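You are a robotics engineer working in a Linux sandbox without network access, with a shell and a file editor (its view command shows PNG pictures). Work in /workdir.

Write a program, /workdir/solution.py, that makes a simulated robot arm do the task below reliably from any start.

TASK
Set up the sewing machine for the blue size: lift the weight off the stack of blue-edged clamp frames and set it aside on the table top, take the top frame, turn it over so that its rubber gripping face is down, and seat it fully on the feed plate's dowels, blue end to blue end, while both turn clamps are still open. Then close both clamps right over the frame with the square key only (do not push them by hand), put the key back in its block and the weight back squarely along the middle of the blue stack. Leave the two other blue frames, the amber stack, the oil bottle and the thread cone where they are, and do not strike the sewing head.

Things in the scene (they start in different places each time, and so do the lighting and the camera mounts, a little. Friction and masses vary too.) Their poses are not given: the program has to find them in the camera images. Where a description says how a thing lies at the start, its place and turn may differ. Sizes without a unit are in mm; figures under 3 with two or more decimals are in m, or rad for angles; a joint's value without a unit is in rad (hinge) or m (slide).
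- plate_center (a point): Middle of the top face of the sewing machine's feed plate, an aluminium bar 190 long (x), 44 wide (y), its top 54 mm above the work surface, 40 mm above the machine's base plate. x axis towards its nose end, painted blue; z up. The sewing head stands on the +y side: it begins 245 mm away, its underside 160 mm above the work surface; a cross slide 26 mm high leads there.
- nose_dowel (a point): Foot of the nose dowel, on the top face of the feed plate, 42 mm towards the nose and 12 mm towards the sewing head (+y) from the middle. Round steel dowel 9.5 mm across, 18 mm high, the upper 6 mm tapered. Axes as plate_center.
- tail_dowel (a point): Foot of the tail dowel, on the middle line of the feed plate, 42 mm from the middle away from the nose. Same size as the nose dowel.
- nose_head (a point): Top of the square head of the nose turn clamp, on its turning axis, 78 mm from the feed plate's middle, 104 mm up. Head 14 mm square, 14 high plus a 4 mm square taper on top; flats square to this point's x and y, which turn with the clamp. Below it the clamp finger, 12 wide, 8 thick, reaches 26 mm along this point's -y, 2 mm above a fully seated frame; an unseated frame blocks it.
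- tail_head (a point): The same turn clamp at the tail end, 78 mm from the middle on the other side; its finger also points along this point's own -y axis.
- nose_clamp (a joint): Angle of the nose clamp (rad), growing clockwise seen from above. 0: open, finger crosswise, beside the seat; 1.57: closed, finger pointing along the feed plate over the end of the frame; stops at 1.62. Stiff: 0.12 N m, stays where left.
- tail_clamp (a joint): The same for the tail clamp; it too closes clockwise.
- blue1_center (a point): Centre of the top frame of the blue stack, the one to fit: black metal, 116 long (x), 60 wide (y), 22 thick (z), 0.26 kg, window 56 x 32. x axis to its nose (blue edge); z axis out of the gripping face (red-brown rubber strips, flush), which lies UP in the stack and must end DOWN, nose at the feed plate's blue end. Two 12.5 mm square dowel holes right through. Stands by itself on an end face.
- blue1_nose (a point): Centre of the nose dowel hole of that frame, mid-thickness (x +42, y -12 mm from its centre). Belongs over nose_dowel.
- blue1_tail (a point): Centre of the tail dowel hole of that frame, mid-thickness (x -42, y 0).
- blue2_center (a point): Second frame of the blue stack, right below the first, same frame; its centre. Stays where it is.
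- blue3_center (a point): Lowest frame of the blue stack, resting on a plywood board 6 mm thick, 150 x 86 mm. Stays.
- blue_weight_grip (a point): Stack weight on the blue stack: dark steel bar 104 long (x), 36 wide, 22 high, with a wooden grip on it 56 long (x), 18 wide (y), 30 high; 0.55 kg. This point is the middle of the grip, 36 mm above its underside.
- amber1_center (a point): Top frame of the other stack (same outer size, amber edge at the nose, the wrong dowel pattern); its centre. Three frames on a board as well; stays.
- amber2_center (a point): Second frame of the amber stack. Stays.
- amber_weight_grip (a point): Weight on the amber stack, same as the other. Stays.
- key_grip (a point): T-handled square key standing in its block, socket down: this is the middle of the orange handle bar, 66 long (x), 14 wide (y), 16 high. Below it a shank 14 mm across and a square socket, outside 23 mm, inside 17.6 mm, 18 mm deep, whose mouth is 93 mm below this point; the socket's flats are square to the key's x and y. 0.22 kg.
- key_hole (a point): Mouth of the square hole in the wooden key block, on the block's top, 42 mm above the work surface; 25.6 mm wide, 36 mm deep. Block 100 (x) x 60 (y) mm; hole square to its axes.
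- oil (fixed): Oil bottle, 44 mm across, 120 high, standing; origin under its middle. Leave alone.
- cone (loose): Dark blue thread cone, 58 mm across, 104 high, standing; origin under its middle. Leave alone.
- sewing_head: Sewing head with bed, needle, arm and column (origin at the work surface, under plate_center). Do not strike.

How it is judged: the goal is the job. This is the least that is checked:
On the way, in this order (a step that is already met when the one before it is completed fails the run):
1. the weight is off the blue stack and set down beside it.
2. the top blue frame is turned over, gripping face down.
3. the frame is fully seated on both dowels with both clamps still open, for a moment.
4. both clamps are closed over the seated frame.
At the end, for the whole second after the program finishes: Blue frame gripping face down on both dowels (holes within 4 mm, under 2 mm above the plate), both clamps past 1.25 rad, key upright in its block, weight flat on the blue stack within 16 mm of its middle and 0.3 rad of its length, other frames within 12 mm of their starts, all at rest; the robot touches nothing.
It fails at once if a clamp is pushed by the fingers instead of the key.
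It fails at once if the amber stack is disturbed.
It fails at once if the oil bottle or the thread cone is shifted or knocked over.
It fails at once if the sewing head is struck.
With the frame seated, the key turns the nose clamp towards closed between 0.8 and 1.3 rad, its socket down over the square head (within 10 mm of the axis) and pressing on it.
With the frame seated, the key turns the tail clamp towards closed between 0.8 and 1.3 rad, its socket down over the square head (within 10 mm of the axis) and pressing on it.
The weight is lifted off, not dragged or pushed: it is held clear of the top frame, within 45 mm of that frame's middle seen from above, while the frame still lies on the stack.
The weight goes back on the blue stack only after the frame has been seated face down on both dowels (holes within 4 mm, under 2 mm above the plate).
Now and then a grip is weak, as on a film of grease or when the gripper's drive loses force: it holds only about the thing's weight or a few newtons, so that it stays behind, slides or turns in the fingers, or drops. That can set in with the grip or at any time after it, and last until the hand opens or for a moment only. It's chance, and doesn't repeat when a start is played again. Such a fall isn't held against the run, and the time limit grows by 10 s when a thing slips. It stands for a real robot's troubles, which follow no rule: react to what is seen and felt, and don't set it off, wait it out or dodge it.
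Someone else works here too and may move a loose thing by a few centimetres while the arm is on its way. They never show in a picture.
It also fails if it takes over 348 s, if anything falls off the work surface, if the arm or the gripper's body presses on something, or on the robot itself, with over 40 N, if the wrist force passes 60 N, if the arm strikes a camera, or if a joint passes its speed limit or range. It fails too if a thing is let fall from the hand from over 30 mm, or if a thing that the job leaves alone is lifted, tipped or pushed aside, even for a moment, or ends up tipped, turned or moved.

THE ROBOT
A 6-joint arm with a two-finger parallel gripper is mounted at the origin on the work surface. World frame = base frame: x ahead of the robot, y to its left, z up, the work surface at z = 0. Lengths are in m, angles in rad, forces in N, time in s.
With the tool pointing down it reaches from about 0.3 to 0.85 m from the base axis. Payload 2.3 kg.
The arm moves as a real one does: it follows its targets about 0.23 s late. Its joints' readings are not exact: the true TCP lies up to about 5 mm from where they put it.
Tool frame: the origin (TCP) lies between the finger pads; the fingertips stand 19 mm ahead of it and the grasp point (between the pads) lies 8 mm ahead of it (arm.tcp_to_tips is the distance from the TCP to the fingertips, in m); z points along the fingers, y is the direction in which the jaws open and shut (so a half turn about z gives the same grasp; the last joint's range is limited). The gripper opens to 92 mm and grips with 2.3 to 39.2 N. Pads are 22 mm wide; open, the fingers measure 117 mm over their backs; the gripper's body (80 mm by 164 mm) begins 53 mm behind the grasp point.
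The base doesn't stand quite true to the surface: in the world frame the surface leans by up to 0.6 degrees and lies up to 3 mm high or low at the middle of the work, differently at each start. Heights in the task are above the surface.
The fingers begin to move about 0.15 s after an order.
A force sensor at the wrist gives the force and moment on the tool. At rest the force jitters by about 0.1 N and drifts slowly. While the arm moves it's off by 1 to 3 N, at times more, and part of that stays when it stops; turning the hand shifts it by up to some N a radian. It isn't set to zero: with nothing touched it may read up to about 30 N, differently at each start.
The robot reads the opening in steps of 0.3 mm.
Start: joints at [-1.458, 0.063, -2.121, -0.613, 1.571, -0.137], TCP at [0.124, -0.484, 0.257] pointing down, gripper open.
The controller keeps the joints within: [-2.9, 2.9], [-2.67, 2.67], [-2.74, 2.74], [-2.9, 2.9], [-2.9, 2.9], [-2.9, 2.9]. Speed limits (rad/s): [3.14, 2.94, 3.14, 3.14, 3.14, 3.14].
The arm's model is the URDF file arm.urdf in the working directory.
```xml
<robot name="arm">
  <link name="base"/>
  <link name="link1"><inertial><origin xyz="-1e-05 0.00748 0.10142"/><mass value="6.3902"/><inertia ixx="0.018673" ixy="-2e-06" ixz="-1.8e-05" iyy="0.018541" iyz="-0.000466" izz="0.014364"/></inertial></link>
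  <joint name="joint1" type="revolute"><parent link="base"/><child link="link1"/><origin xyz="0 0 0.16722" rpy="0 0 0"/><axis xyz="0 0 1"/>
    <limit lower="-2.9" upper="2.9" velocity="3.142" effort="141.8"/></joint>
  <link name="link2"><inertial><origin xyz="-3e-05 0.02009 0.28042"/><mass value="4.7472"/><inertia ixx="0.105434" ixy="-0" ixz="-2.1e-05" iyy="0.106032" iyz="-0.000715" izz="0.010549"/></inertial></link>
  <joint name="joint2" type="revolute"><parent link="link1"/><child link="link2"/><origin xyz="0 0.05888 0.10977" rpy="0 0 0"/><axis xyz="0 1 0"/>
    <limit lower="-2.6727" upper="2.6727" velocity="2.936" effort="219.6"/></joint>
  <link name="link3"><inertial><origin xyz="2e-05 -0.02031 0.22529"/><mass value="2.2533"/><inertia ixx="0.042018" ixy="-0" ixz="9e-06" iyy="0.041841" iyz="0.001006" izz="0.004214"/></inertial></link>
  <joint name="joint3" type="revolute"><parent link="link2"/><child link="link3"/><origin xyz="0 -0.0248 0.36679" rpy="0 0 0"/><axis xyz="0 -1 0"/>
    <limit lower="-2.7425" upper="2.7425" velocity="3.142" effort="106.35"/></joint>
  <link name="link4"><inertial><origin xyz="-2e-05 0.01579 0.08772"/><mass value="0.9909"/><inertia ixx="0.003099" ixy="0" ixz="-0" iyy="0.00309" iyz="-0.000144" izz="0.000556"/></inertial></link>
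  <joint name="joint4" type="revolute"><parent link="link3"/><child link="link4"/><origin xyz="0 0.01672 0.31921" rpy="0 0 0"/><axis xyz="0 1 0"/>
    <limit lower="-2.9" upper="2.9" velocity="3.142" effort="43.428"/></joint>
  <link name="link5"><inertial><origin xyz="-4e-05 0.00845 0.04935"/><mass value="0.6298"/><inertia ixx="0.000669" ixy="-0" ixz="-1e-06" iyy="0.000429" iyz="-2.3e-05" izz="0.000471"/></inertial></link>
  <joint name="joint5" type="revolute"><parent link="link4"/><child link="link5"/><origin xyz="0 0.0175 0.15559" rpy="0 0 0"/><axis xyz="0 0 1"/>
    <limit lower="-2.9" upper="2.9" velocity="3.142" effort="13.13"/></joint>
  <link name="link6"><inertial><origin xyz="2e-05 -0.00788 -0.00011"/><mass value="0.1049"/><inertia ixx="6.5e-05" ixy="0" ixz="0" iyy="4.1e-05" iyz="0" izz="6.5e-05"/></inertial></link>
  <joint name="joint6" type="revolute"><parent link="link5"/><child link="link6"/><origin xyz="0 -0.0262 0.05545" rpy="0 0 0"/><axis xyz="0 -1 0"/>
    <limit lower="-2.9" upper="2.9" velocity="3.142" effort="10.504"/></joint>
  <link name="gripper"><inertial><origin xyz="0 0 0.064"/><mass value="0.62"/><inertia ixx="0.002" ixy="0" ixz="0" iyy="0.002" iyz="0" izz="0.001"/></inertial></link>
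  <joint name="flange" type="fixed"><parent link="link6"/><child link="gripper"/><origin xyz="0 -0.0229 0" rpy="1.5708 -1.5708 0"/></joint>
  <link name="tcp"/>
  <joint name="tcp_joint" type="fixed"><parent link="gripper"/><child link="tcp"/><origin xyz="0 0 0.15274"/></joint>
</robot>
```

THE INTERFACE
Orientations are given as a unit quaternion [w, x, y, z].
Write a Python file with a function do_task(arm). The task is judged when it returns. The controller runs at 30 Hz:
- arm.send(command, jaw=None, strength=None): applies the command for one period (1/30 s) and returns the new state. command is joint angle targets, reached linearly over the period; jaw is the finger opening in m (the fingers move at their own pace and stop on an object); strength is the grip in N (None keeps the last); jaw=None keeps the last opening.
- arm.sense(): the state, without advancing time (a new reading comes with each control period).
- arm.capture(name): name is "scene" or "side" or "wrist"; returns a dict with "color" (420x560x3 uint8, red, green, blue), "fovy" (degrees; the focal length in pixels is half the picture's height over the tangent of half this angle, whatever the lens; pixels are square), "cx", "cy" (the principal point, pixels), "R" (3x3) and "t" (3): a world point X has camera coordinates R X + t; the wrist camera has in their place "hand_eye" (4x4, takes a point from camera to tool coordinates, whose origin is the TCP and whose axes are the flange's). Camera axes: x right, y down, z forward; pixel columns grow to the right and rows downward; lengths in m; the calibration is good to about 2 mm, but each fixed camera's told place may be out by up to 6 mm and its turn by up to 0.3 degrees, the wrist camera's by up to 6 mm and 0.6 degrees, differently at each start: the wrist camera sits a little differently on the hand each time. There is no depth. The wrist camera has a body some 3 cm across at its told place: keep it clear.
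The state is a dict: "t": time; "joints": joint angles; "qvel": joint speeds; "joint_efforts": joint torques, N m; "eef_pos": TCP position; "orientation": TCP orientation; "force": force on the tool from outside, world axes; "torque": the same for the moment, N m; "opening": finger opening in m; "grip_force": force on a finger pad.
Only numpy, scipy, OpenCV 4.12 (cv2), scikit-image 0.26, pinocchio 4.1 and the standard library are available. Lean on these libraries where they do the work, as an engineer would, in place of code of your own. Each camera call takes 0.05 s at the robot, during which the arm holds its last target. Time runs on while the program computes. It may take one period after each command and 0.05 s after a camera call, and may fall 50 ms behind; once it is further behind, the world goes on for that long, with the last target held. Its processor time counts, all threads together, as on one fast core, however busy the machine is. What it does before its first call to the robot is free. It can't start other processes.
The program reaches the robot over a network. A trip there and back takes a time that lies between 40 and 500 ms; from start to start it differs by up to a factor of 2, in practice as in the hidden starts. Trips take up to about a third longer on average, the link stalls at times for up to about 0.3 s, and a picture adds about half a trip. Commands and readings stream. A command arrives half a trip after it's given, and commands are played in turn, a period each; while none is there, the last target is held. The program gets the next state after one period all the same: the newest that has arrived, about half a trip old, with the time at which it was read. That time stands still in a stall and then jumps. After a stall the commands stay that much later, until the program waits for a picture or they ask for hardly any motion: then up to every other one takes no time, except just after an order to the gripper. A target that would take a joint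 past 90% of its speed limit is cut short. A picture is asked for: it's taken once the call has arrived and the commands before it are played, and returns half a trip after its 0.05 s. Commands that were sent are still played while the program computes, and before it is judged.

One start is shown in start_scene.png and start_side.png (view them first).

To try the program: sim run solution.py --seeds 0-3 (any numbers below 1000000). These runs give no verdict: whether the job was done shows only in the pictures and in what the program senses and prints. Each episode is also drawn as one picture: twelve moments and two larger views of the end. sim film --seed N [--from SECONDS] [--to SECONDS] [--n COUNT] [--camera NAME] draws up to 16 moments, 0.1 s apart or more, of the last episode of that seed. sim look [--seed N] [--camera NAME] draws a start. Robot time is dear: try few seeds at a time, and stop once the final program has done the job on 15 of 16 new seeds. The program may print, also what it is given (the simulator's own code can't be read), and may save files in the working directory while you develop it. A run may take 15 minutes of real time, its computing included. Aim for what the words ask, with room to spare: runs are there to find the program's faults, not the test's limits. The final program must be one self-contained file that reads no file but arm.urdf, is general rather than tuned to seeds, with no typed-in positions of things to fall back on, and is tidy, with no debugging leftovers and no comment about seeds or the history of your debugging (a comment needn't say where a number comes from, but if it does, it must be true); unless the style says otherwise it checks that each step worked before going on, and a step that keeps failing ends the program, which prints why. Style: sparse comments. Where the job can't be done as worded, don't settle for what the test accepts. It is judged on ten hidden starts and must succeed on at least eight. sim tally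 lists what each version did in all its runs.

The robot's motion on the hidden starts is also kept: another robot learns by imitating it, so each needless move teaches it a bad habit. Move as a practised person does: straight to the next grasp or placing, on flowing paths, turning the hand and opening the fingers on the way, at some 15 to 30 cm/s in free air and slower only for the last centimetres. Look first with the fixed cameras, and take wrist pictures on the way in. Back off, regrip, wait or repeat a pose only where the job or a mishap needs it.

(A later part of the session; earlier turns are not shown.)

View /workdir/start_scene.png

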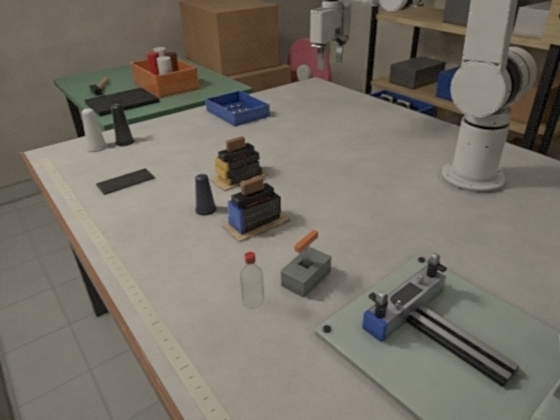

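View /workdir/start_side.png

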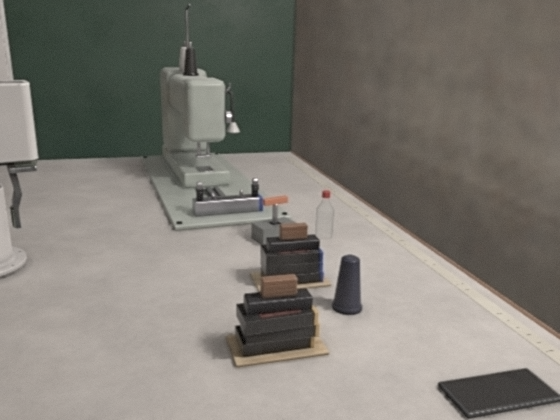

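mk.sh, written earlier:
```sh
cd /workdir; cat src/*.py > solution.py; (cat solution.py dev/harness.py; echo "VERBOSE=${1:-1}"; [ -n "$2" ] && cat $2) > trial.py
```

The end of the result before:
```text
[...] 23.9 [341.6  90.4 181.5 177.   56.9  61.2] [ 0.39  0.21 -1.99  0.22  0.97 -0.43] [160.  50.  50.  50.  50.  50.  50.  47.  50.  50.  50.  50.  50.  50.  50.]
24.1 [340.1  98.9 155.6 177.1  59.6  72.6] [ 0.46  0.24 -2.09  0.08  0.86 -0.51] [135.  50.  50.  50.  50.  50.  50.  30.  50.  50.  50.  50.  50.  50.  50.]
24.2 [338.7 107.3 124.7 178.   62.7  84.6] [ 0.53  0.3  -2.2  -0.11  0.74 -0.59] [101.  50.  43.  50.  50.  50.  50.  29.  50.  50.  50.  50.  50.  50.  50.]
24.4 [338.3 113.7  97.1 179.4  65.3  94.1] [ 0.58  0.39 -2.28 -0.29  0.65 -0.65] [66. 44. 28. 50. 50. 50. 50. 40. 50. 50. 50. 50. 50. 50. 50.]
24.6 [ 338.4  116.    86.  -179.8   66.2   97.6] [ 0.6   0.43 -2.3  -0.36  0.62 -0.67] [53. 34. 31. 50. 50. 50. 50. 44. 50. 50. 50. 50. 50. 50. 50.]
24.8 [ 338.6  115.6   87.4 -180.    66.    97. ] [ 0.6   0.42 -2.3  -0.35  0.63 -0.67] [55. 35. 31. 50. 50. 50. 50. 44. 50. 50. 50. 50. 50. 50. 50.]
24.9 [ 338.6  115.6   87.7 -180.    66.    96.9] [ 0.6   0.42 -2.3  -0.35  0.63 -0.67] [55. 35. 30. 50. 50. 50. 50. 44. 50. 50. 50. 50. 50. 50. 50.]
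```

```bash
cd /workdir && python - <<'E'
import re
p='src/e_motion.py';s=open(p).read()
s=s.replace('''        A, B = self.world.tool(start), self.world.tool(end)
        turn = offset(A, B)
''','''        """An empty hand swings about the point it looks at, a full one about its load."""
        A, B = self.world.tool(start), self.world.tool(end)
        turn, pivot = offset(A, B), np.array([0, 0, 0 if self.held else STANDOFF, 1])
''')
s=s.replace('''            poses[-1][:3, 3] = (A + u * (B - A))[:3, 3] + EZ * height * 4 * u * (1 - u)
''','''            poses[-1][:, 3] += (A + u * (B - A) - poses[-1]) @ pivot
            poses[-1][2, 3] += height * 4 * u * (1 - u)
''')
s=s.replace('GRASP_AHEAD = 8 * MM\n','GRASP_AHEAD = 8 * MM\nSTANDOFF = 65 * MM\n')
open(p,'w').write(s)
p='src/f_job.py';s=open(p).read()
s=s.replace('backed_off(expected, 65 * MM)','backed_off(expected, STANDOFF)')
s=s.replace('GRIP_FORCE = 16.0','GRIP_FORCE = {"frame": 12.0, "weight": 14.0, "key": 16.0}').replace('grasp.width, GRIP_FORCE)','grasp.width, GRIP_FORCE[thing.name])')
open(p,'w').write(s)
E
echo true >> dev/mk.sh; sh dev/mk.sh 0 && time sim run trial.py --seeds 3-6
```

```text
seed 3: ran (74.72 s, 1.06 s of it while the program computed)
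  peaks (forces smoothed over 0.04 s; joint_speed as a share of its limit): {'wrist_N': 22.82, 'joint_speed': 0.57}
  printed:
          v2 side feed plate 0.34 inn [-0. -0.  0. -0.  0.  0.]
    run 56207 survey cpu 0.91
    park_weight@1.1 stand_frame@10.6 seat_frame@20.0 take_key@32.2 close_clamp@37.0 close_clamp@46.4 return_key@55.1 return_weight@61.0
    gaps [0.1, -0.4, -0.8, -1.2, -1.8, -1.1, 0.3] angles [1.57, 1.61]
seed 4: ran (99.57 s, 1.68 s of it while the program computed)
  peaks (forces smoothed over 0.04 s; joint_speed as a share of its limit): {'wrist_N': 33.52, 'joint_speed': 0.56}
  printed:
    run 52054 survey cpu 1.09
     59.5 !! return key: the key stopped 34 mm above its place
     63.1 !! return key: the key stopped 30 mm above its place
     66.6 !! return key: the key stopped 32 mm above its place
     69.8 !! return key: the key stopped 33 mm above its place
    park_weight@1.1 stand_frame@10.4 seat_frame@20.7 take_key@32.8 close_clamp@37.5 close_clamp@46.4 return_key@55.6 return_key@59.5 return_key@63.1 return_key@66.6 put_aside@69.8 take_key@76.0 return_key@79.5 return_weight@86.5
    gaps [3.1, -0.5, -1.1, -0.7, -3.3, 33.6, 30.2, 32.2, 32.6, -2.6, -2.5, 1.9] angles [1.58, 1.47]
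seed 5: ran (23.33 s, 1.18 s of it while the program computed)
  peaks (forces smoothed over 0.04 s; joint_speed as a share of its limit): {'wrist_N': 20.68, 'joint_speed': 0.43}
  printed:
          v2 side feed plate 0.12 inn [ 0.  0.  0. -0.  0.  0.]
    run 57542 survey cpu 0.96
     20.5 !! seat frame: there is no clear path
     20.5 !! seat frame: there is no clear path
     20.5 !! seat frame: there is no clear path
     20.5 !! seat frame: there is no clear path
     20.5 !! seat frame: there is no clear path
     20.5 !! seat frame: there is no clear path
     20.5 !! seat frame: there is no clear path
    Stopped: 'seat frame' keeps failing
    park_weight@1.1 stand_frame@10.8 seat_frame@20.5 seat_frame@20.5 seat_frame@20.5 seat_frame@20.5 seat_frame@20.5 seat_frame@20.5 seat_frame@20.5
    gaps [-0.1, 0.2] angles [0.0, 0.0]
seed 6: ran (32.52 s, 2.86 s of it while the program computed)
  peaks (forces smoothed over 0.04 s; joint_speed as a share of its limit): {'wrist_N': 23.61, 'joint_speed': 0.43}
  printed:
    run 54249 survey cpu 0.94
      7.8 !! park weight: the weight slipped out of the fingers
     29.3 !! seat frame: there is no clear path
     29.3 !! seat frame: there is no clear path
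     29.3 !! seat frame: there is no clear path
     29.3 !! seat frame: there is no clear path
     29.3 !! seat frame: there is no clear path
     29.3 !! seat frame: there is no clear path
     29.3 !! seat frame: there is no clear path
    Stopped: 'seat frame' keeps failing
    park_weight@1.3 look_for_missing@7.8 park_weight@10.6 stand_frame@19.3 seat_frame@29.3 seat_frame@29.3 seat_frame@29.3 seat_frame@29.3 seat_frame@29.3 seat_frame@29.3 seat_frame@29.3
    gaps [5.1, 1.2] angles [0.0, 0.0]
seed 3 drawn, picture: /workdir/pics/film_27_3.png
seed 4 drawn, picture: /workdir/pics/film_27_4.png
seed 5 drawn, picture: /workdir/pics/film_27_5.png
seed 6 drawn, picture: /workdir/pics/film_27_6.png
4 run

real	4m26.426s
user	0m0.046s
sys	0m0.030s
```

```bash
cd /workdir && cat > dev/t7.py <<'E'
from rd import *
for tag in sys.argv[1:]:
    R=load(tag);V=views(R);L=log(R)
    k=max(V)-1;j=job(V,k);r=j.robot;r.q=L[-1][0];r.jaw=.088
    print([t.name for t in j.world.things], show(j.pose(j.frame)))
    g,S=j.plan_seating();goal=backed_off(j.pose(j.frame)@g.tool,.065);end=r.solve(goal)
    leg=r.line(r.q,shifted(r.tool,-.045*r.tool[:3,2]),.14,.3);print((r.clearances([leg.end,end],.088)*1000).round())
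    for h in (0,.02,.04,.08,.15):
        p=blend(r.q,[leg,r.arch(leg.end,end,h)]);c=r.clearances(p[14::3],.088);print(h,(c.min(0)*1000).round(),c.argmin(0))
E
python dev/t7.py 57542 54249; python dev/rd.py 52054 log 50 66 6 | head -90; python dev/rd.py 52054 2 14 15 16 17
```

View /workdir/pics/z.png

```text
['feed plate', 'tail clamp', 'nose clamp', 'amber stack', 'blue stack', 'board', 'frame', 'weight', 'key', 'key block', 'thread cone', 'oil bottle', 'sewing head', 'arm'] [426.9  51.5  58.   83.1  90.    0. ]
[[50. 50. 50. 50. 50. 11. 27. 28. 50. 50. 50. 50. 50. 50. 50.]
 [55. 22.  7. 50. 50. 50. 50. 44. 50. 50. 50. 50. 50. 50. 50.]]
0 [ 51.  23. -12.  50.  50.   8.  26.  15.  50.  31.  50.  50.  50.  50.  50.] [ 0 19 14  0  0  1  0 11  0  8  0  0  0  0  0]
0.02 [52. 22. -1. 50. 50.  9. 27. 15. 50. 46. 50. 50. 50. 50. 50.] [ 0 21 18  0  0  0  0 12  0  9  0  0  0  0  0]
0.04 [52. 23. -3. 50. 50. 10. 27. 21. 50. 50. 50. 50. 50. 50. 50.] [ 0 22 20  0  0  0  0  3  0  0  0  0  0  0  0]
0.08 [53. 22. -2. 50. 50. 10. 28. 22. 50. 50. 50. 50. 50. 50. 50.] [ 0 26 23  0  0  0  0  3  0  0  0  0  0  0  0]
0.15 [54. 22.  2. 50. 50. 12. 29. 24. 50. 50. 50. 50. 50. 50. 50.] [ 0 31 29  0  0  0  0  2  0  0  0  0  0  0  0]
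['feed plate', 'tail clamp', 'nose clamp', 'amber stack', 'blue stack', 'board', 'frame', 'key', 'key block', 'thread cone', 'oil bottle', 'sewing head', 'arm', 'weight'] [390.  -0.  58.  90.  90.   0.]
[[55. 50. 50. 50. 50. 50. 50. 28. 50. 50. 50. 50. 50. 50. 50.]
 [55.  4.  4. 50. 50. 50. 50. 44. 50. 50. 50. 50. 50. 50. 50.]]
0 [55.  4. -2. 50. 50. 50. 50. 16. 50. 50. 50. 50. 50. 50. 50.] [19 19 17  0  0  0  0 11  0  0  0  0  0  0  0]
0.02 [55.  4. -2. 50. 50. 50. 50. 16. 50. 50. 50. 50. 50. 50. 50.] [21 21 18  0  0  0  0 12  0  0  0  0  0  0  0]
0.04 [55.  4. -2. 50. 50. 50. 50. 22. 50. 50. 50. 50. 50. 50. 50.] [22 22 20  0  0  0  0  3  0  0  0  0  0  0  0]
0.08 [55.  4. -2. 50. 50. 50. 50. 22. 50. 50. 50. 50. 50. 50. 50.] [26 26 23  0  0  0  0  3  0  0  0  0  0  0  0]
0.15 [55.  4. -1. 50. 50. 50. 50. 25. 50. 50. 50. 50. 50. 50. 50.] [32 32 29  0  0  0  0  2  0  0  0  0  0  0  0]
50.02 [647.1 218.9 194.2] [647.  218.9 213. ] q6 0.55 0.55 F [0. 0. 0.] [0. 0. 0.] 0 13.9 16.0
50.24 [647.1 218.9 191. ] [647.3 219.1 205.5] q6 0.55 0.55 F [ 0.2  0.2 -0.3] [0.01 0.01 0.01] 0 13.9 16.0
50.43 [647.1 218.9 191.1] [647.1 219.  197.5] q6 0.55 0.55 F [ 0.3  0.1 -0.7] [ 0.01 -0.01  0.01] 0 13.9 16.0
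50.64 [647.1 218.9 190.3] [646.8 218.8 191.6] q6 0.55 0.55 F [ 0.4  0.2 -0.6] [0.   0.   0.01] 0 13.9 16.0
50.83 [647.1 218.9 189.5] [647.4 218.9 191.8] q6 0.55 0.55 F [ 0.4  0.2 -0.1] [0.   0.01 0.01] 0 13.9 16.0
51.02 [647.1 218.9 188.7] [647.2 218.9 191. ] q6 0.55 0.55 F [ 0.5  0.2 -0.2] [ 0.   -0.    0.01] 0 13.9 16.0
51.23 [647.1 218.9 187.9] [647.1 218.8 189.9] q6 0.55 0.55 F [ 0.6  0.4 -0.3] [ 0.01 -0.01  0.  ] 0 13.9 16.0
51.44 [647.1 218.9 187.1] [647.1 218.8 189.1] q6 0.55 0.55 F [ 0.4  0.4 -0.2] [ 0.01  0.01 -0.  ] 0 13.9 16.0
51.64 [647.1 218.9 186.3] [647.1 218.8 188.2] q6 0.55 0.55 F [ 0.4  0.1 -0.2] [ 0.01 -0.    0.01] 0 13.9 16.0
51.84 [647.1 218.9 185.5] [647.1 218.8 187.4] q6 0.55 0.55 F [0.4 0.1 0. ] [ 0.   -0.    0.01] 0 13.9 16.0
52.03 [647.1 218.9 184.7] [647.1 218.8 186.7] q6 0.55 0.55 F [0.6 0.2 0.1] [0.01 0.   0.01] 0 13.9 16.0
52.22 [647.1 218.9 183.9] [647.1 218.8 185.9] q6 0.55 0.55 F [0.4 0.1 0.7] [ 0.02  0.04 -0.  ] 0 13.9 16.0
52.41 [647.1 218.9 183.1] [647.4 218.9 185.8] q6 0.55 0.55 F [-0.9 -0.1  4.4] [-0.02  0.54  0.04] 0 13.9 16.0
52.64 [647.4 218.8 185.9] [647.8 219.1 185.8] q6 0.59 0.55 F [-2.8 -0.3  9.7] [-0.01  1.24  0.1 ] 0 13.9 16.0
52.84 [647.2 218.4 185.9] [648.1 219.2 185.7] q6 0.75 0.55 F [-2.9 -0.4 11.4] [0.   1.35 0.12] 0 13.9 16.0
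53.03 [646.7 217.8 186. ] [648.  219.6 185.8] q6 0.99 0.57 F [-1.7 -0.5  7.5] [-0.08  0.8   0.1 ] 0 13.9 16.0
53.23 [646.2 217.4 186.1] [647.8 219.6 185.8] q6 1.23 0.68 F [-4.  -0.9  8.4] [-0.22  1.41  0.23] 0 13.9 16.1
53.42 [645.6 217.2 186.1] [647.3 218.9 185.8] q6 1.47 0.87 F [-5.2 -1.   9. ] [-0.2   1.7   0.33] 0 13.9 16.2
53.64 [645.  217.  186.2] [646.7 218.4 185.9] q6 1.72 1.12 F [-4.3 -0.6  9.1] [-0.13  1.58  0.46] 0 13.9 16.2
53.84 [644.3 217.1 186.2] [646.2 218.1 185.9] q6 1.97 1.36 F [-5.3 -1.   8.7] [-0.09  1.5   0.48] 0 13.9 16.2
54.04 [643.9 217.2 186.1] [645.6 217.8 186. ] q6 2.18 1.6 F [-5.1 -1.1  8.5] [-0.09  1.45  0.5 ] 0 13.9 16.1
54.22 [643.8 217.3 186. ] [645.3 217.2 186. ] q6 2.25 1.82 F [-5.6  1.1  8.8] [0.26 1.53 0.52] 0 13.9 16.1
54.43 [643.9 217.3 186. ] [644.2 217.1 186.1] q6 2.24 2.07 F [-4.1  1.4  6.1] [0.17 1.16 0.43] 0 13.9 16.1
54.62 [643.9 217.3 186. ] [643.9 217.1 186.1] q6 2.24 2.2 F [-4.3  1.1  6.2] [0.07 1.19 0.4 ] 0 13.9 16.0
55.28 [644.4 217.4 186.1] [643.9 217.3 186.2] q6 2.08 2.24 F [-4.9  1.2  5.9] [0.07 1.37 0.41] 0 13.9 16.0
55.48 [644.8 217.5 186. ] [643.9 217.4 186.1] q6 1.97 2.23 F [-4.8  1.2  8. ] [0.17 1.28 0.31] 0 13.9 16.0
55.68 [644.8 217.5 188.5] [644.2 218.3 186. ] q6 1.99 2.13 F [-3.3 -0.   9.9] [0.   0.84 0.18] 0 13.9 16.0
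55.87 [644.8 217.4 203.5] [644.9 218.3 186. ] q6 1.99 2.02 F [-2.3  0.8  6.7] [0.12 0.71 0.17] 0 13.9 16.0
56.08 [644.9 217.4 217.5] [644.3 218.1 186.1] q6 1.99 2.0 F [0.2 1.1 2.8] [-0.01  0.13  0.07] 0 13.9 16.0
56.28 [641.3 200.  227.4] [643.8 217.4 195.2] q6 2.05 1.99 F [-0.8  1.  -0.5] [-0.18  0.33  0.1 ] 0 13.9 16.0
56.30 [629.1 144.3 224.7] [643.9 217.4 196.7] q6 2.21 1.99 F [-0.9  0.9 -0.8] [-0.17  0.34  0.09] 0 13.9 16.0
56.68 [618.2  92.1 212.4] [645.  214.  223.7] q6 2.36 2.0 F [-0.6  0.5 -0.4] [-0.15  0.34  0.1 ] 0 13.9 16.0
56.86 [607.2  40.  190. ] [642.1 199.4 226.1] q6 2.5 2.05 F [0.  1.5 0.2] [-0.06  0.33  0.1 ] 0 13.9 16.0
57.08 [600.5   5.5 168.5] [631.2 149.8 223.9] q6 2.6 2.19 F [-1.4  0.6 -0.4] [-0.12  0.41  0.1 ] 0 13.9 16.0
57.27 [601.7   9.3 170.5] [620.8  98.2 213. ] q6 2.59 2.34 F [-0.9  0.3  0.8] [-0.1   0.45  0.1 ] 0 13.9 16.0
57.48 [601.7   9.4 170.5] [609.7  44.9 191.9] q6 2.59 2.49 F [-0.2  0.6  1. ] [-0.09  0.51  0.07] 0 13.9 16.0
58.21 [601.5   3.2 168.6] [601.9   9.7 171.3] q6 2.58 2.59 F [-0.5  1.4 -0. ] [-0.01  0.53  0.07] 0 13.9 16.0
58.41 [601.2  -5.3 164.3] [601.8   9.4 170.7] q6 2.57 2.59 F [-0.5  1.3 -0.1] [-0.01  0.53  0.08] 0 13.9 16.0
58.60 [601.1  -4.6 153.8] [601.7   6.6 170. ] q6 2.57 2.58 F [-0.3  1.3  0.1] [0.01 0.53 0.08] 0 13.9 16.0
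58.82 [601.1  -4.6 148.8] [601.4  -1.8 166.4] q6 2.57 2.57 F [-0.3  1.3  0.4] [-0.01  0.53  0.07] 0 13.9 16.0
59.01 [601.   -4.6 137.5] [601.3  -4.4 159. ] q6 2.57 2.57 F [-0.3  1.2 -0. ] [-0.    0.53  0.07] 0 13.9 16.0
59.20 [601.   -4.6 127.5] [600.9  -4.4 151. ] q6 2.57 2.57 F [-0.6  1.8 -0.4] [0.01 0.54 0.08] 0 13.9 16.0
59.42 [600.9  -4.6 117.5] [601.4  -4.5 143. ] q6 2.57 2.57 F [-5.3  1.5 17. ] [0.29 0.47 0.13] 0 13.9 16.0
59.62 [602.1  -4.6 145.7] [606.2  -4.8 141.4] q6 2.57 2.57 F [-3.6  2.9 35. ] [ 1.1  -0.24  0.21] 0 14.2 16.1
59.79 [602.2  -4.6 162.9] [607.   -4.8 133.8] q6 2.57 2.57 F [-3.9  3.8 35. ] [ 1.29 -0.27  0.23] 0 14.2 16.1
60.01 [602.2  -4.6 178.9] [601.8  -4.7 135.4] q6 2.57 2.57 F [-0.7  1.3 -0.7] [0.01 0.59 0.07] 0 13.9 15.9
60.21 [602.4  -4.6 187.2] [601.1  -4.6 152.2] q6 2.57 2.57 F [-0.7  1.8 -0.3] [0.01 0.55 0.07] 0 13.9 15.9
60.42 [602.3  -4.6 175.5] [602.3  -4.7 171. ] q6 2.57 2.57 F [-0.   1.5 -0. ] [0.   0.53 0.07] 0 13.9 15.9
60.59 [602.3  -4.6 170.4] [602.7  -4.8 183.4] q6 2.57 2.57 F [-0.7  1.4  0.2] [0.   0.52 0.07] 0 13.9 15.9
60.80 [602.3  -4.6 171.3] [602.8  -4.8 181.1] q6 2.57 2.57 F [-0.6  1.6 -0.2] [0.01 0.54 0.08] 0 13.9 15.9
61.55 [602.2  -4.6 171.2] [602.4  -4.7 171.3] q6 2.57 2.57 F [-0.6  1.2 -0. ] [0.01 0.53 0.07] 0 13.9 15.9
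61.76 [597.4  -5.8 168.6] [602.2  -4.7 171.2] q6 2.56 2.57 F [-0.4  1.3 -0. ] [0.01 0.52 0.07] 0 13.9 15.9
61.95 [593.4  -6.9 161.4] [602.4  -4.7 172. ] q6 2.55 2.57 F [-0.1  1.2 -0.2] [-0.02  0.53  0.07] 0 13.9 15.9
62.16 [593.8  -6.7 145.2] [599.7  -4.8 171.3] q6 2.55 2.56 F [-0.2  1.1 -0.2] [-0.01  0.56  0.07] 0 13.9 15.9
62.36 [593.8  -6.7 138.9] [594.3  -5.9 163.2] q6 2.55 2.55 F [-0.3  1.  -0.3] [-0.01  0.61  0.07] 0 13.9 15.9
62.52 [593.7  -6.7 128.1] [593.9  -6.2 154. ] q6 2.55 2.55 F [-0.2  1.3 -0.3] [-0.02  0.6   0.06] 0 13.9 15.9
62.76 [593.6  -6.7 118.1] [594.   -6.5 142.2] q6 2.55 2.55 F [-0.6  1.6  0.2] [-0.01  0.61  0.07] 0 13.9 15.9
62.96 [593.6  -6.7 108.1] [593.9  -6.7 133. ] q6 2.55 2.55 F [-0.2  1.5 -0.2] [-0.02  0.6   0.08] 0 13.9 15.9
63.12 [594.5  -6.4 133. ] [597.2  -6.1 130.7] q6 2.55 2.55 F [ 0.8  5.7 27. ] [ 1.51 -0.91  0.28] 0 13.9 16.1
63.36 [594.6  -6.4 148.7] [600.2  -6.  123.9] q6 2.55 2.55 F [ 4.8  8.  34.7] [ 2.27 -2.32  0.4 ] 0 13.9 16.2
63.56 [594.7  -6.4 165. ] [595.6  -6.6 124.6] q6 2.55 2.55 F [-0.3  1.5 -0. ] [-0.    0.69  0.1 ] 0 13.7 15.9
63.75 [594.9  -6.4 176.8] [594.2  -6.4 139.3] q6 2.55 2.55 F [-0.3  1.1 -0.3] [-0.03  0.61  0.07] 0 13.7 15.9
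63.94 [594.8  -6.4 168.3] [594.3  -6.4 156.1] q6 2.55 2.55 F [-0.2  1.   0.2] [-0.03  0.61  0.07] 0 13.7 15.9
64.14 [594.8  -6.4 162.9] [595.   -6.5 171.4] q6 2.55 2.55 F [-0.5  1.5  0.4] [-0.02  0.59  0.07] 0 13.7 15.9
64.34 [594.8  -6.4 163.5] [595.   -6.6 171.9] q6 2.55 2.55 F [ 0.   1.7 -0. ] [-0.02  0.61  0.08] 0 13.7 15.9
64.56 [594.8  -6.4 163.5] [594.6  -6.8 163.7] q6 2.55 2.55 F [ 0.1  1.4 -0.2] [-0.02  0.61  0.07] 0 13.7 15.9
65.27 [592.1  -7.3 161.6] [594.9  -6.5 163.5] q6 2.55 2.55 F [-0.3  1.5 -0. ] [-0.03  0.61  0.08] 0 13.7 15.9
65.47 [588.7  -8.6 155.7] [594.9  -6.5 163.9] q6 2.55 2.55 F [-0.5  1.3 -0.4] [-0.05  0.62  0.07] 0 13.7 15.9
65.67 [589.1  -8.6 137.6] [595.1  -5.7 166.4] q6 2.55 2.55 F [-0.7  1.4 -0.2] [-0.04  0.63  0.08] 0 13.7 15.9
65.86 [589.2  -8.6 130.3] [590.5  -7.2 158. ] q6 2.55 2.55 F [-1.   1.5  0.1] [-0.07  0.72  0.09] 0 13.7 15.9
```

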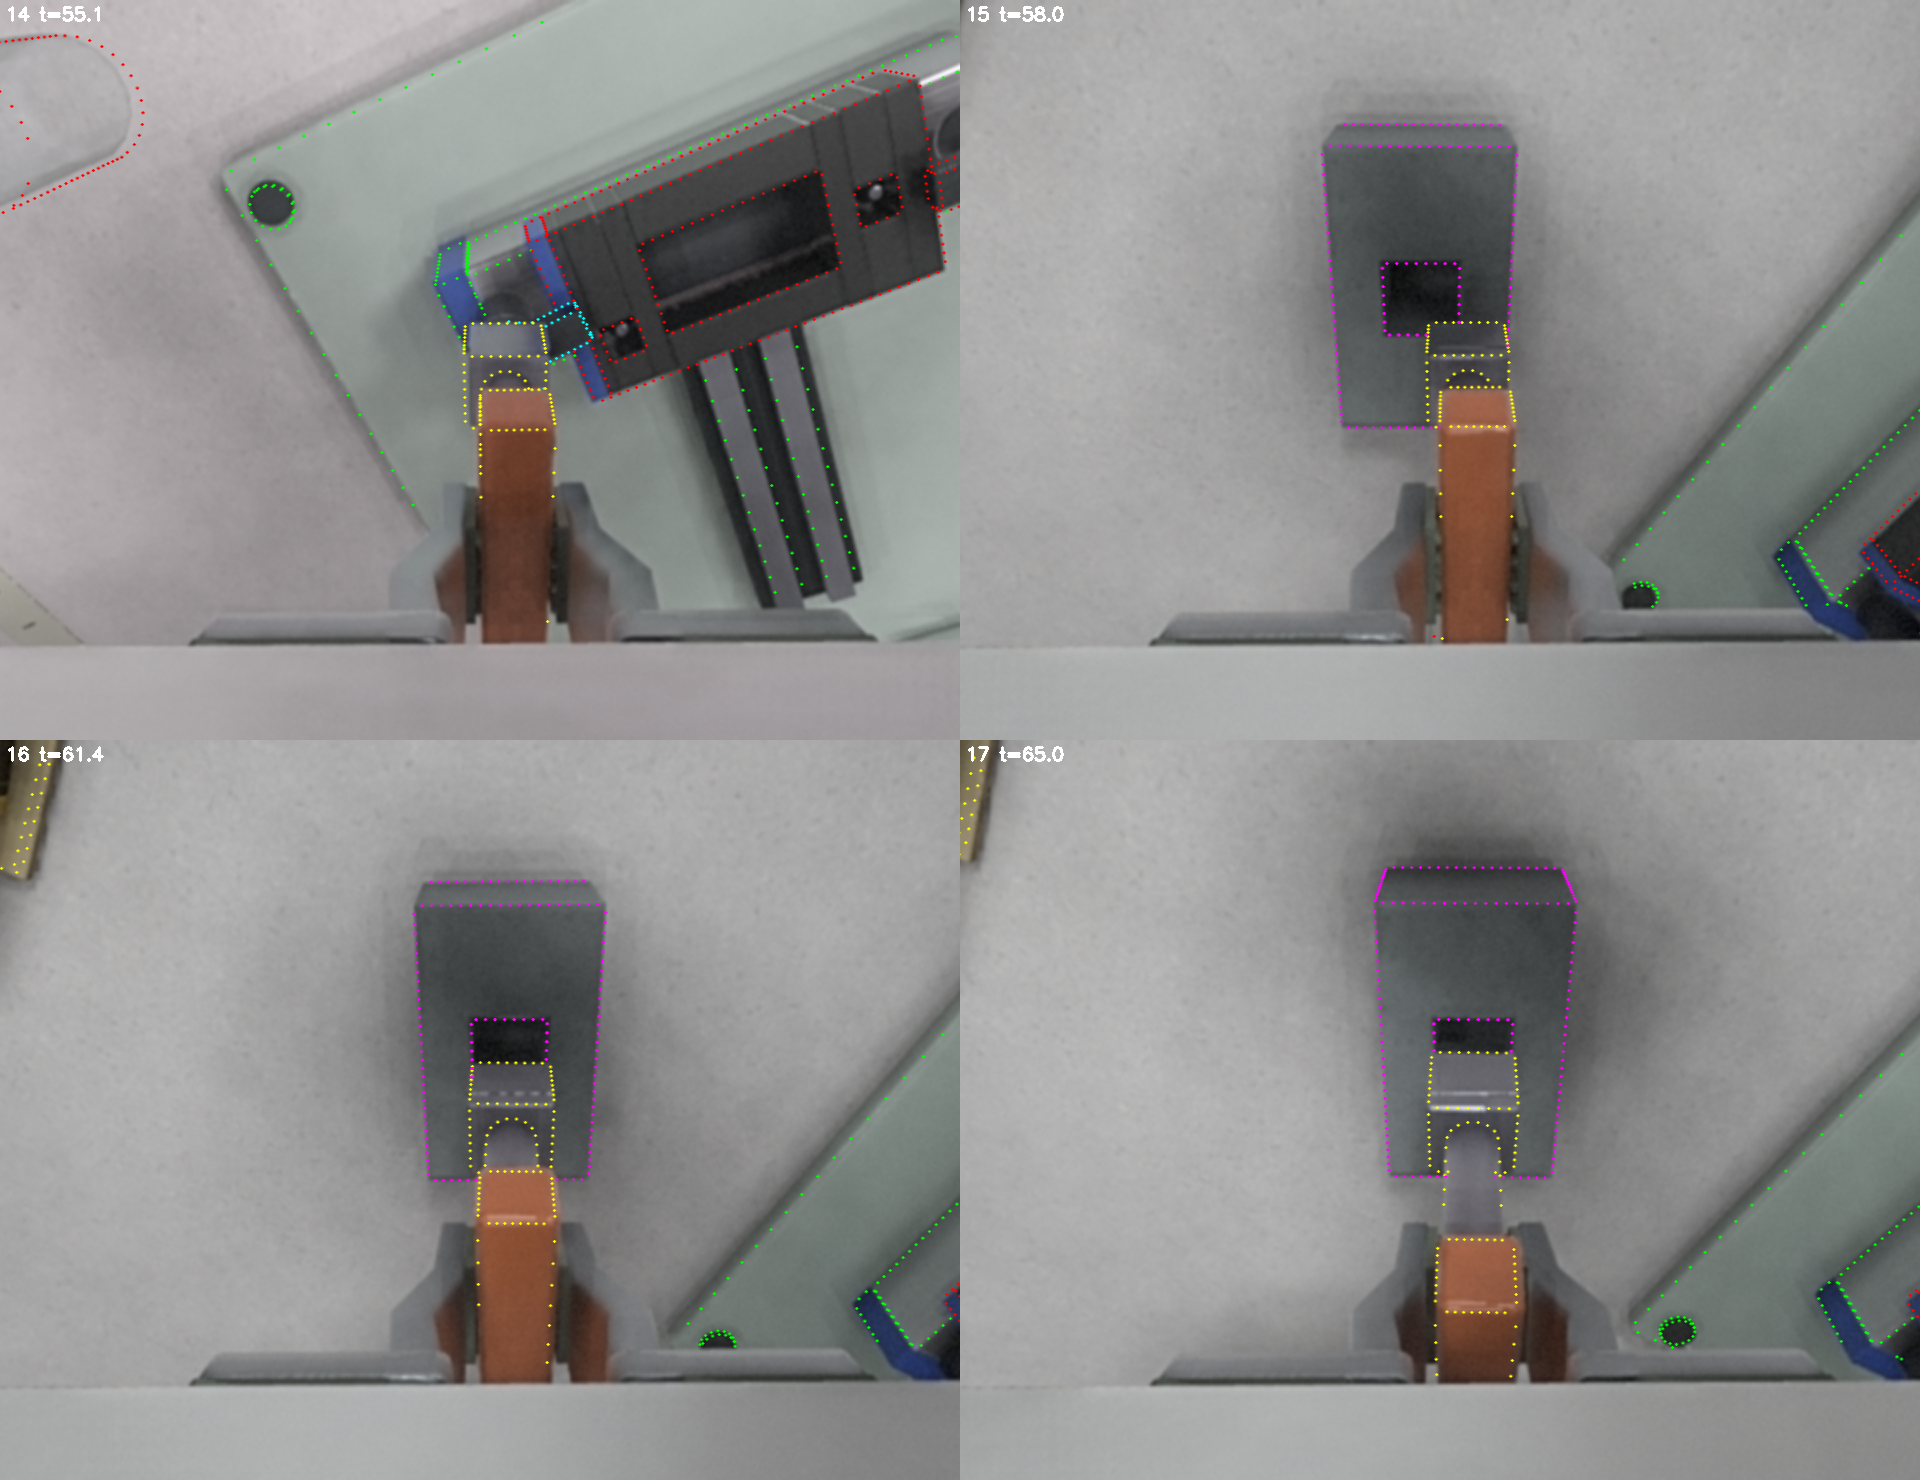

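```bash
cd /workdir && cat > dev/t8.py <<'E'
from rd import *
R=load('52054');V=views(R);L=log(R)
print({k:round(v['t'],1) for k,v in V.items()})
for k in (10,15,16,17,18,20,21):
    w=world(V[k]['post']);q=V[k]['v'].q;B=w.pose(w.D['key block']);key=w.D['key']
    print(k,'block',show(B),'key',show(w.local(key)),'sd',(np.sqrt(np.diag(w.P)[key.slot])*1000).round(1),'cam',(w.x[18:24]*1000).round(1))
    print([(r[2],round(r[3],2)) for r in R if r[0]=='fit' and r[1]==k])
    if key.parent is not HAND: continue
    X=[x for x in L if V[k]['t']<x[2]['t']<V[k]['t']+2.0];s0=X[15][2]
    for c,j,s in X:
        F=s['force']-s0['force'];T=s['torque']-s0['torque']
        if 2<norm(F)<30:
            tool=w.tool(s['joints']);o=carry(tool,np.array([0,0,-.15274]));p=o+np.cross(F,T)/(F@F);p=p+F*(B[2,3]-p[2])/F[2]
            K=w.pose(key,s['joints'])
            print('   ',round(s['t'],2),(F@B[:3,:3]).round(1),'contact in block',(carry(inv(B),p)*1000).round(1),'mouth',show(inv(B)@K@rigid((0,0,-.093))))
E
python dev/t8.py; sim film --seed 4 --from 59.0 --to 59.7 --n 4 --camera wrist
```

```text
{1: 0.3, 2: 0.7, 3: 1.1, 4: 4.3, 5: 8.6, 6: 12.5, 7: 18.2, 8: 24.7, 9: 29.5, 10: 35.5, 11: 40.2, 12: 45.9, 13: 48.7, 14: 55.1, 15: 58.0, 16: 61.4, 17: 65.0, 18: 68.5, 19: 72.4, 20: 77.8, 21: 82.5, 22: 89.3, 23: 93.4, 24: 97.3, 25: 97.7, 26: 98.1}
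10 block [599.5  -3.4  42.   -0.   -0.   24.4] key [599.9  -2.7  99.    0.   -0.   26. ] sd [1.7 2.  0.1 1.  1.  6.6] cam [-0.4  2.2 -4.3  0.1  0.9  4.9]
[('key block', np.float64(0.84)), ('key', np.float64(0.86))]
15 block [601.2  -2.   42.   -0.   -0.   24.1] key [  0.3   0.    7.7 179.8  14.3   0.1] sd [0.4 0.2 0.6 2.8 2.6 4.8] cam [-0.4  2.3 -4.3  1.3  0.3  5. ]
[('key', np.float64(0.88)), ('key block', np.float64(0.93))]
    59.42 [-4.5  1.9 16.9] contact in block [ 35.4 -13.6  -0. ] mouth [   0.5   -0.1   -2.3    0.     0.1 -180. ]
    59.44 [-4.4  2.5 22.8] contact in block [13.1 -2.9 -0. ] mouth [   1.4   -0.7   -2.4    0.2    0.3 -180. ]
    59.48 [-3.9  2.7 25.3] contact in block [11.5 -0.7 -0. ] mouth [   3.    -1.4   -2.4    0.3    0.6 -180. ]
    59.51 [-3.9  2.6 28.5] contact in block [12.9  1.1 -0. ] mouth [   3.8   -1.8   -2.6    0.4    0.7 -180. ]
    59.88 [-0.6  1.8 22.1] contact in block [15.9  6.  -0. ] mouth [   6.3   -2.8  -13.3    0.5    1.1 -179.9]
    59.92 [2.1 1.3 6.4] contact in block [ 4.5 12.4  0. ] mouth [   4.8   -1.9  -13.2    0.3    0.7 -180. ]
16 block [600.9  -1.8  42.   -0.   -0.   24.3] key [ -6.7  -0.3   4.5 178.9  19.5   0.2] sd [0.6 0.2 0.8 2.8 3.  5.3] cam [-0.4  2.3 -4.3  1.4  0.5  5. ]
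[('key', np.float64(0.77)), ('key block', np.float64(0.93))]
    62.98 [-0.9 -1.3  3.3] contact in block [38.3 73.5 -0. ] mouth [   0.1    0.    -5.5    0.     0.  -180. ]
    63.01 [ 0.   0.2 16.8] contact in block [-7.7  9.9  0. ] mouth [   1.3   -0.2   -5.8    0.1    0.3 -180. ]
    63.02 [-0.2  1.4 16.4] contact in block [-7.9  8.6  0. ] mouth [   1.9   -0.3   -5.8    0.1    0.4 -180. ]
    63.09 [ 1.4  2.6 24.5] contact in block [-7.4  8.8  0. ] mouth [   4.    -1.    -6.3    0.3    0.8 -179.9]
    63.1 [ 1.5  2.7 25.5] contact in block [-6.3  8.1  0. ] mouth [   4.3   -1.1   -6.4    0.3    0.9 -179.9]
    63.12 [ 2.8  2.9 27.2] contact in block [-10.9   6.1   0. ] mouth [   5.1   -1.4   -6.7    0.3    1.  -179.9]
17 block [600.6  -1.7  42.   -0.   -0.   24.2] key [-15.1  -0.6  -1.1 178.5  28.9   0.1] sd [0.8 0.2 0.7 3.4 4.2 6.9] cam [-0.4  2.3 -4.3  1.5  0.7  5. ]
[('key', np.float64(0.74)), ('key block', np.float64(0.88))]
    66.5 [ 0.5  0.3 13.1] contact in block [-11.3  -4.3   0. ] mouth [   1.    -0.1   -3.5    0.1    0.2 -180. ]
    66.53 [-0.2  1.7 13.5] contact in block [-7.8 -7.2  0. ] mouth [   1.8   -0.2   -3.7    0.1    0.4 -179.9]
    66.55 [ 0.3  2.7 17.8] contact in block [-5.8 -6.4  0. ] mouth [   2.6   -0.5   -3.9    0.2    0.6 -179.9]
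    66.58 [-0.5  1.6 -1.1] contact in block [ 23.2 -42.3  -0. ] mouth [   2.3   -0.6   -6.1    0.2    0.5 -179.9]
    66.7 [2.1 0.4 0.4] contact in block [-60.9  -4.6   0. ] mouth [   0.3    0.4  -15.    -0.     0.  -180. ]
    66.73 [2.  0.8 0.4] contact in block [-62.8 -11.4   0. ] mouth [   0.2    0.5  -16.9   -0.     0.  -180. ]
    66.8 [2.3 0.5 0.4] contact in block [151.7  42.9  -0. ] mouth [   0.2    0.5  -20.3   -0.     0.  -180. ]
    66.83 [2.5 0.2 0.9] contact in block [-9.7 -2.9  0. ] mouth [   0.3    0.4  -21.9   -0.     0.  -180. ]
    66.87 [2.3 0.  0.6] contact in block [125.    2.4  -0. ] mouth [   0.3    0.3  -23.5   -0.     0.  -180. ]
    66.89 [ 3.1  0.1 -1.2] contact in block [-42.4   2.9   0. ] mouth [   0.1    0.4  -24.6   -0.1   -0.  -180. ]
    66.92 [ 3.1 -0.2 -1.9] contact in block [-8.3 -1.6  0. ] mouth [  -0.1    0.5  -24.8   -0.1   -0.1 -180. ]
    66.96 [ 2.7 -0.3 -2.2] contact in block [-27.1 -19.6   0. ] mouth [  -0.1    0.5  -23.6   -0.2   -0.2 -180. ]
18 block [599.2  -1.6  42.   -0.   -0.   24.1] key [-14.8  -0.6  -2.  179.1  28.5  -0. ] sd [0.7 0.2 0.6 3.1 3.4 6.3] cam [-0.4  2.4 -4.3  1.9  0.7  5. ]
[('key', np.float64(0.72)), ('key block', np.float64(0.92))]
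    69.68 [ 0.9 -0.5 11.4] contact in block [ 3.2  9.7 -0. ] mouth [   0.7   -0.1   -3.2    0.1    0.1 -180. ]
    69.72 [-0.   0.8 13.6] contact in block [-2.6  4.3  0. ] mouth [   1.8   -0.3   -3.3    0.1    0.4 -179.9]
    69.76 [ 1.2  2.1 19.5] contact in block [-3.8  0.1  0. ] mouth [   3.1   -0.8   -3.6    0.3    0.7 -179.9]
    69.79 [ 1.8  2.2 22.3] contact in block [-0.5  1.9  0. ] mouth [   4.1   -1.1   -3.9    0.3    0.9 -179.9]
    69.82 [ 2.5  2.3 24.2] contact in block [-0.2  1.6  0. ] mouth [   4.7   -1.4   -4.2    0.4    1.  -179.9]
    69.85 [ 3.4  2.5 26.3] contact in block [ 0.9  1.9 -0. ] mouth [   5.5   -1.7   -4.7    0.5    1.2 -179.8]
    70.13 [ 8.2  2.2 27.5] contact in block [ 3.9 -2.4 -0. ] mouth [   7.9   -2.5  -13.4    0.6    1.6 -179.8]
    70.16 [ 6.1  1.7 20.3] contact in block [ 4.1 -1.8 -0. ] mouth [   7.5   -2.4  -13.2    0.5    1.4 -179.8]
    70.2 [2.9 0.9 7.9] contact in block [10.1  6.4 -0. ] mouth [   6.    -2.2  -12.7    0.4    1.  -179.8]
20 block [599.1  -1.6  42.   -0.   -0.   24.2] key [430.1  46.8  93.   -0.   -0.  -84.2] sd [1.7 1.4 0.1 1.  1.  6.8] cam [-0.3  2.4 -4.3  1.7 -0.   4.9]
[('key', np.float64(0.84))]
21 block [599.8  -1.9  42.   -0.   -0.   24.5] key [  -3.8    0.1   11.2 -179.8   15.8   -0.4] sd [0.6 0.2 0.9 2.9 2.8 6.4] cam [-0.3  2.4 -4.3  1.8 -0.   4.9]
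[('key', np.float64(0.91)), ('key block', np.float64(0.9))]
picture: /workdir/pics/part_1_4.png
```

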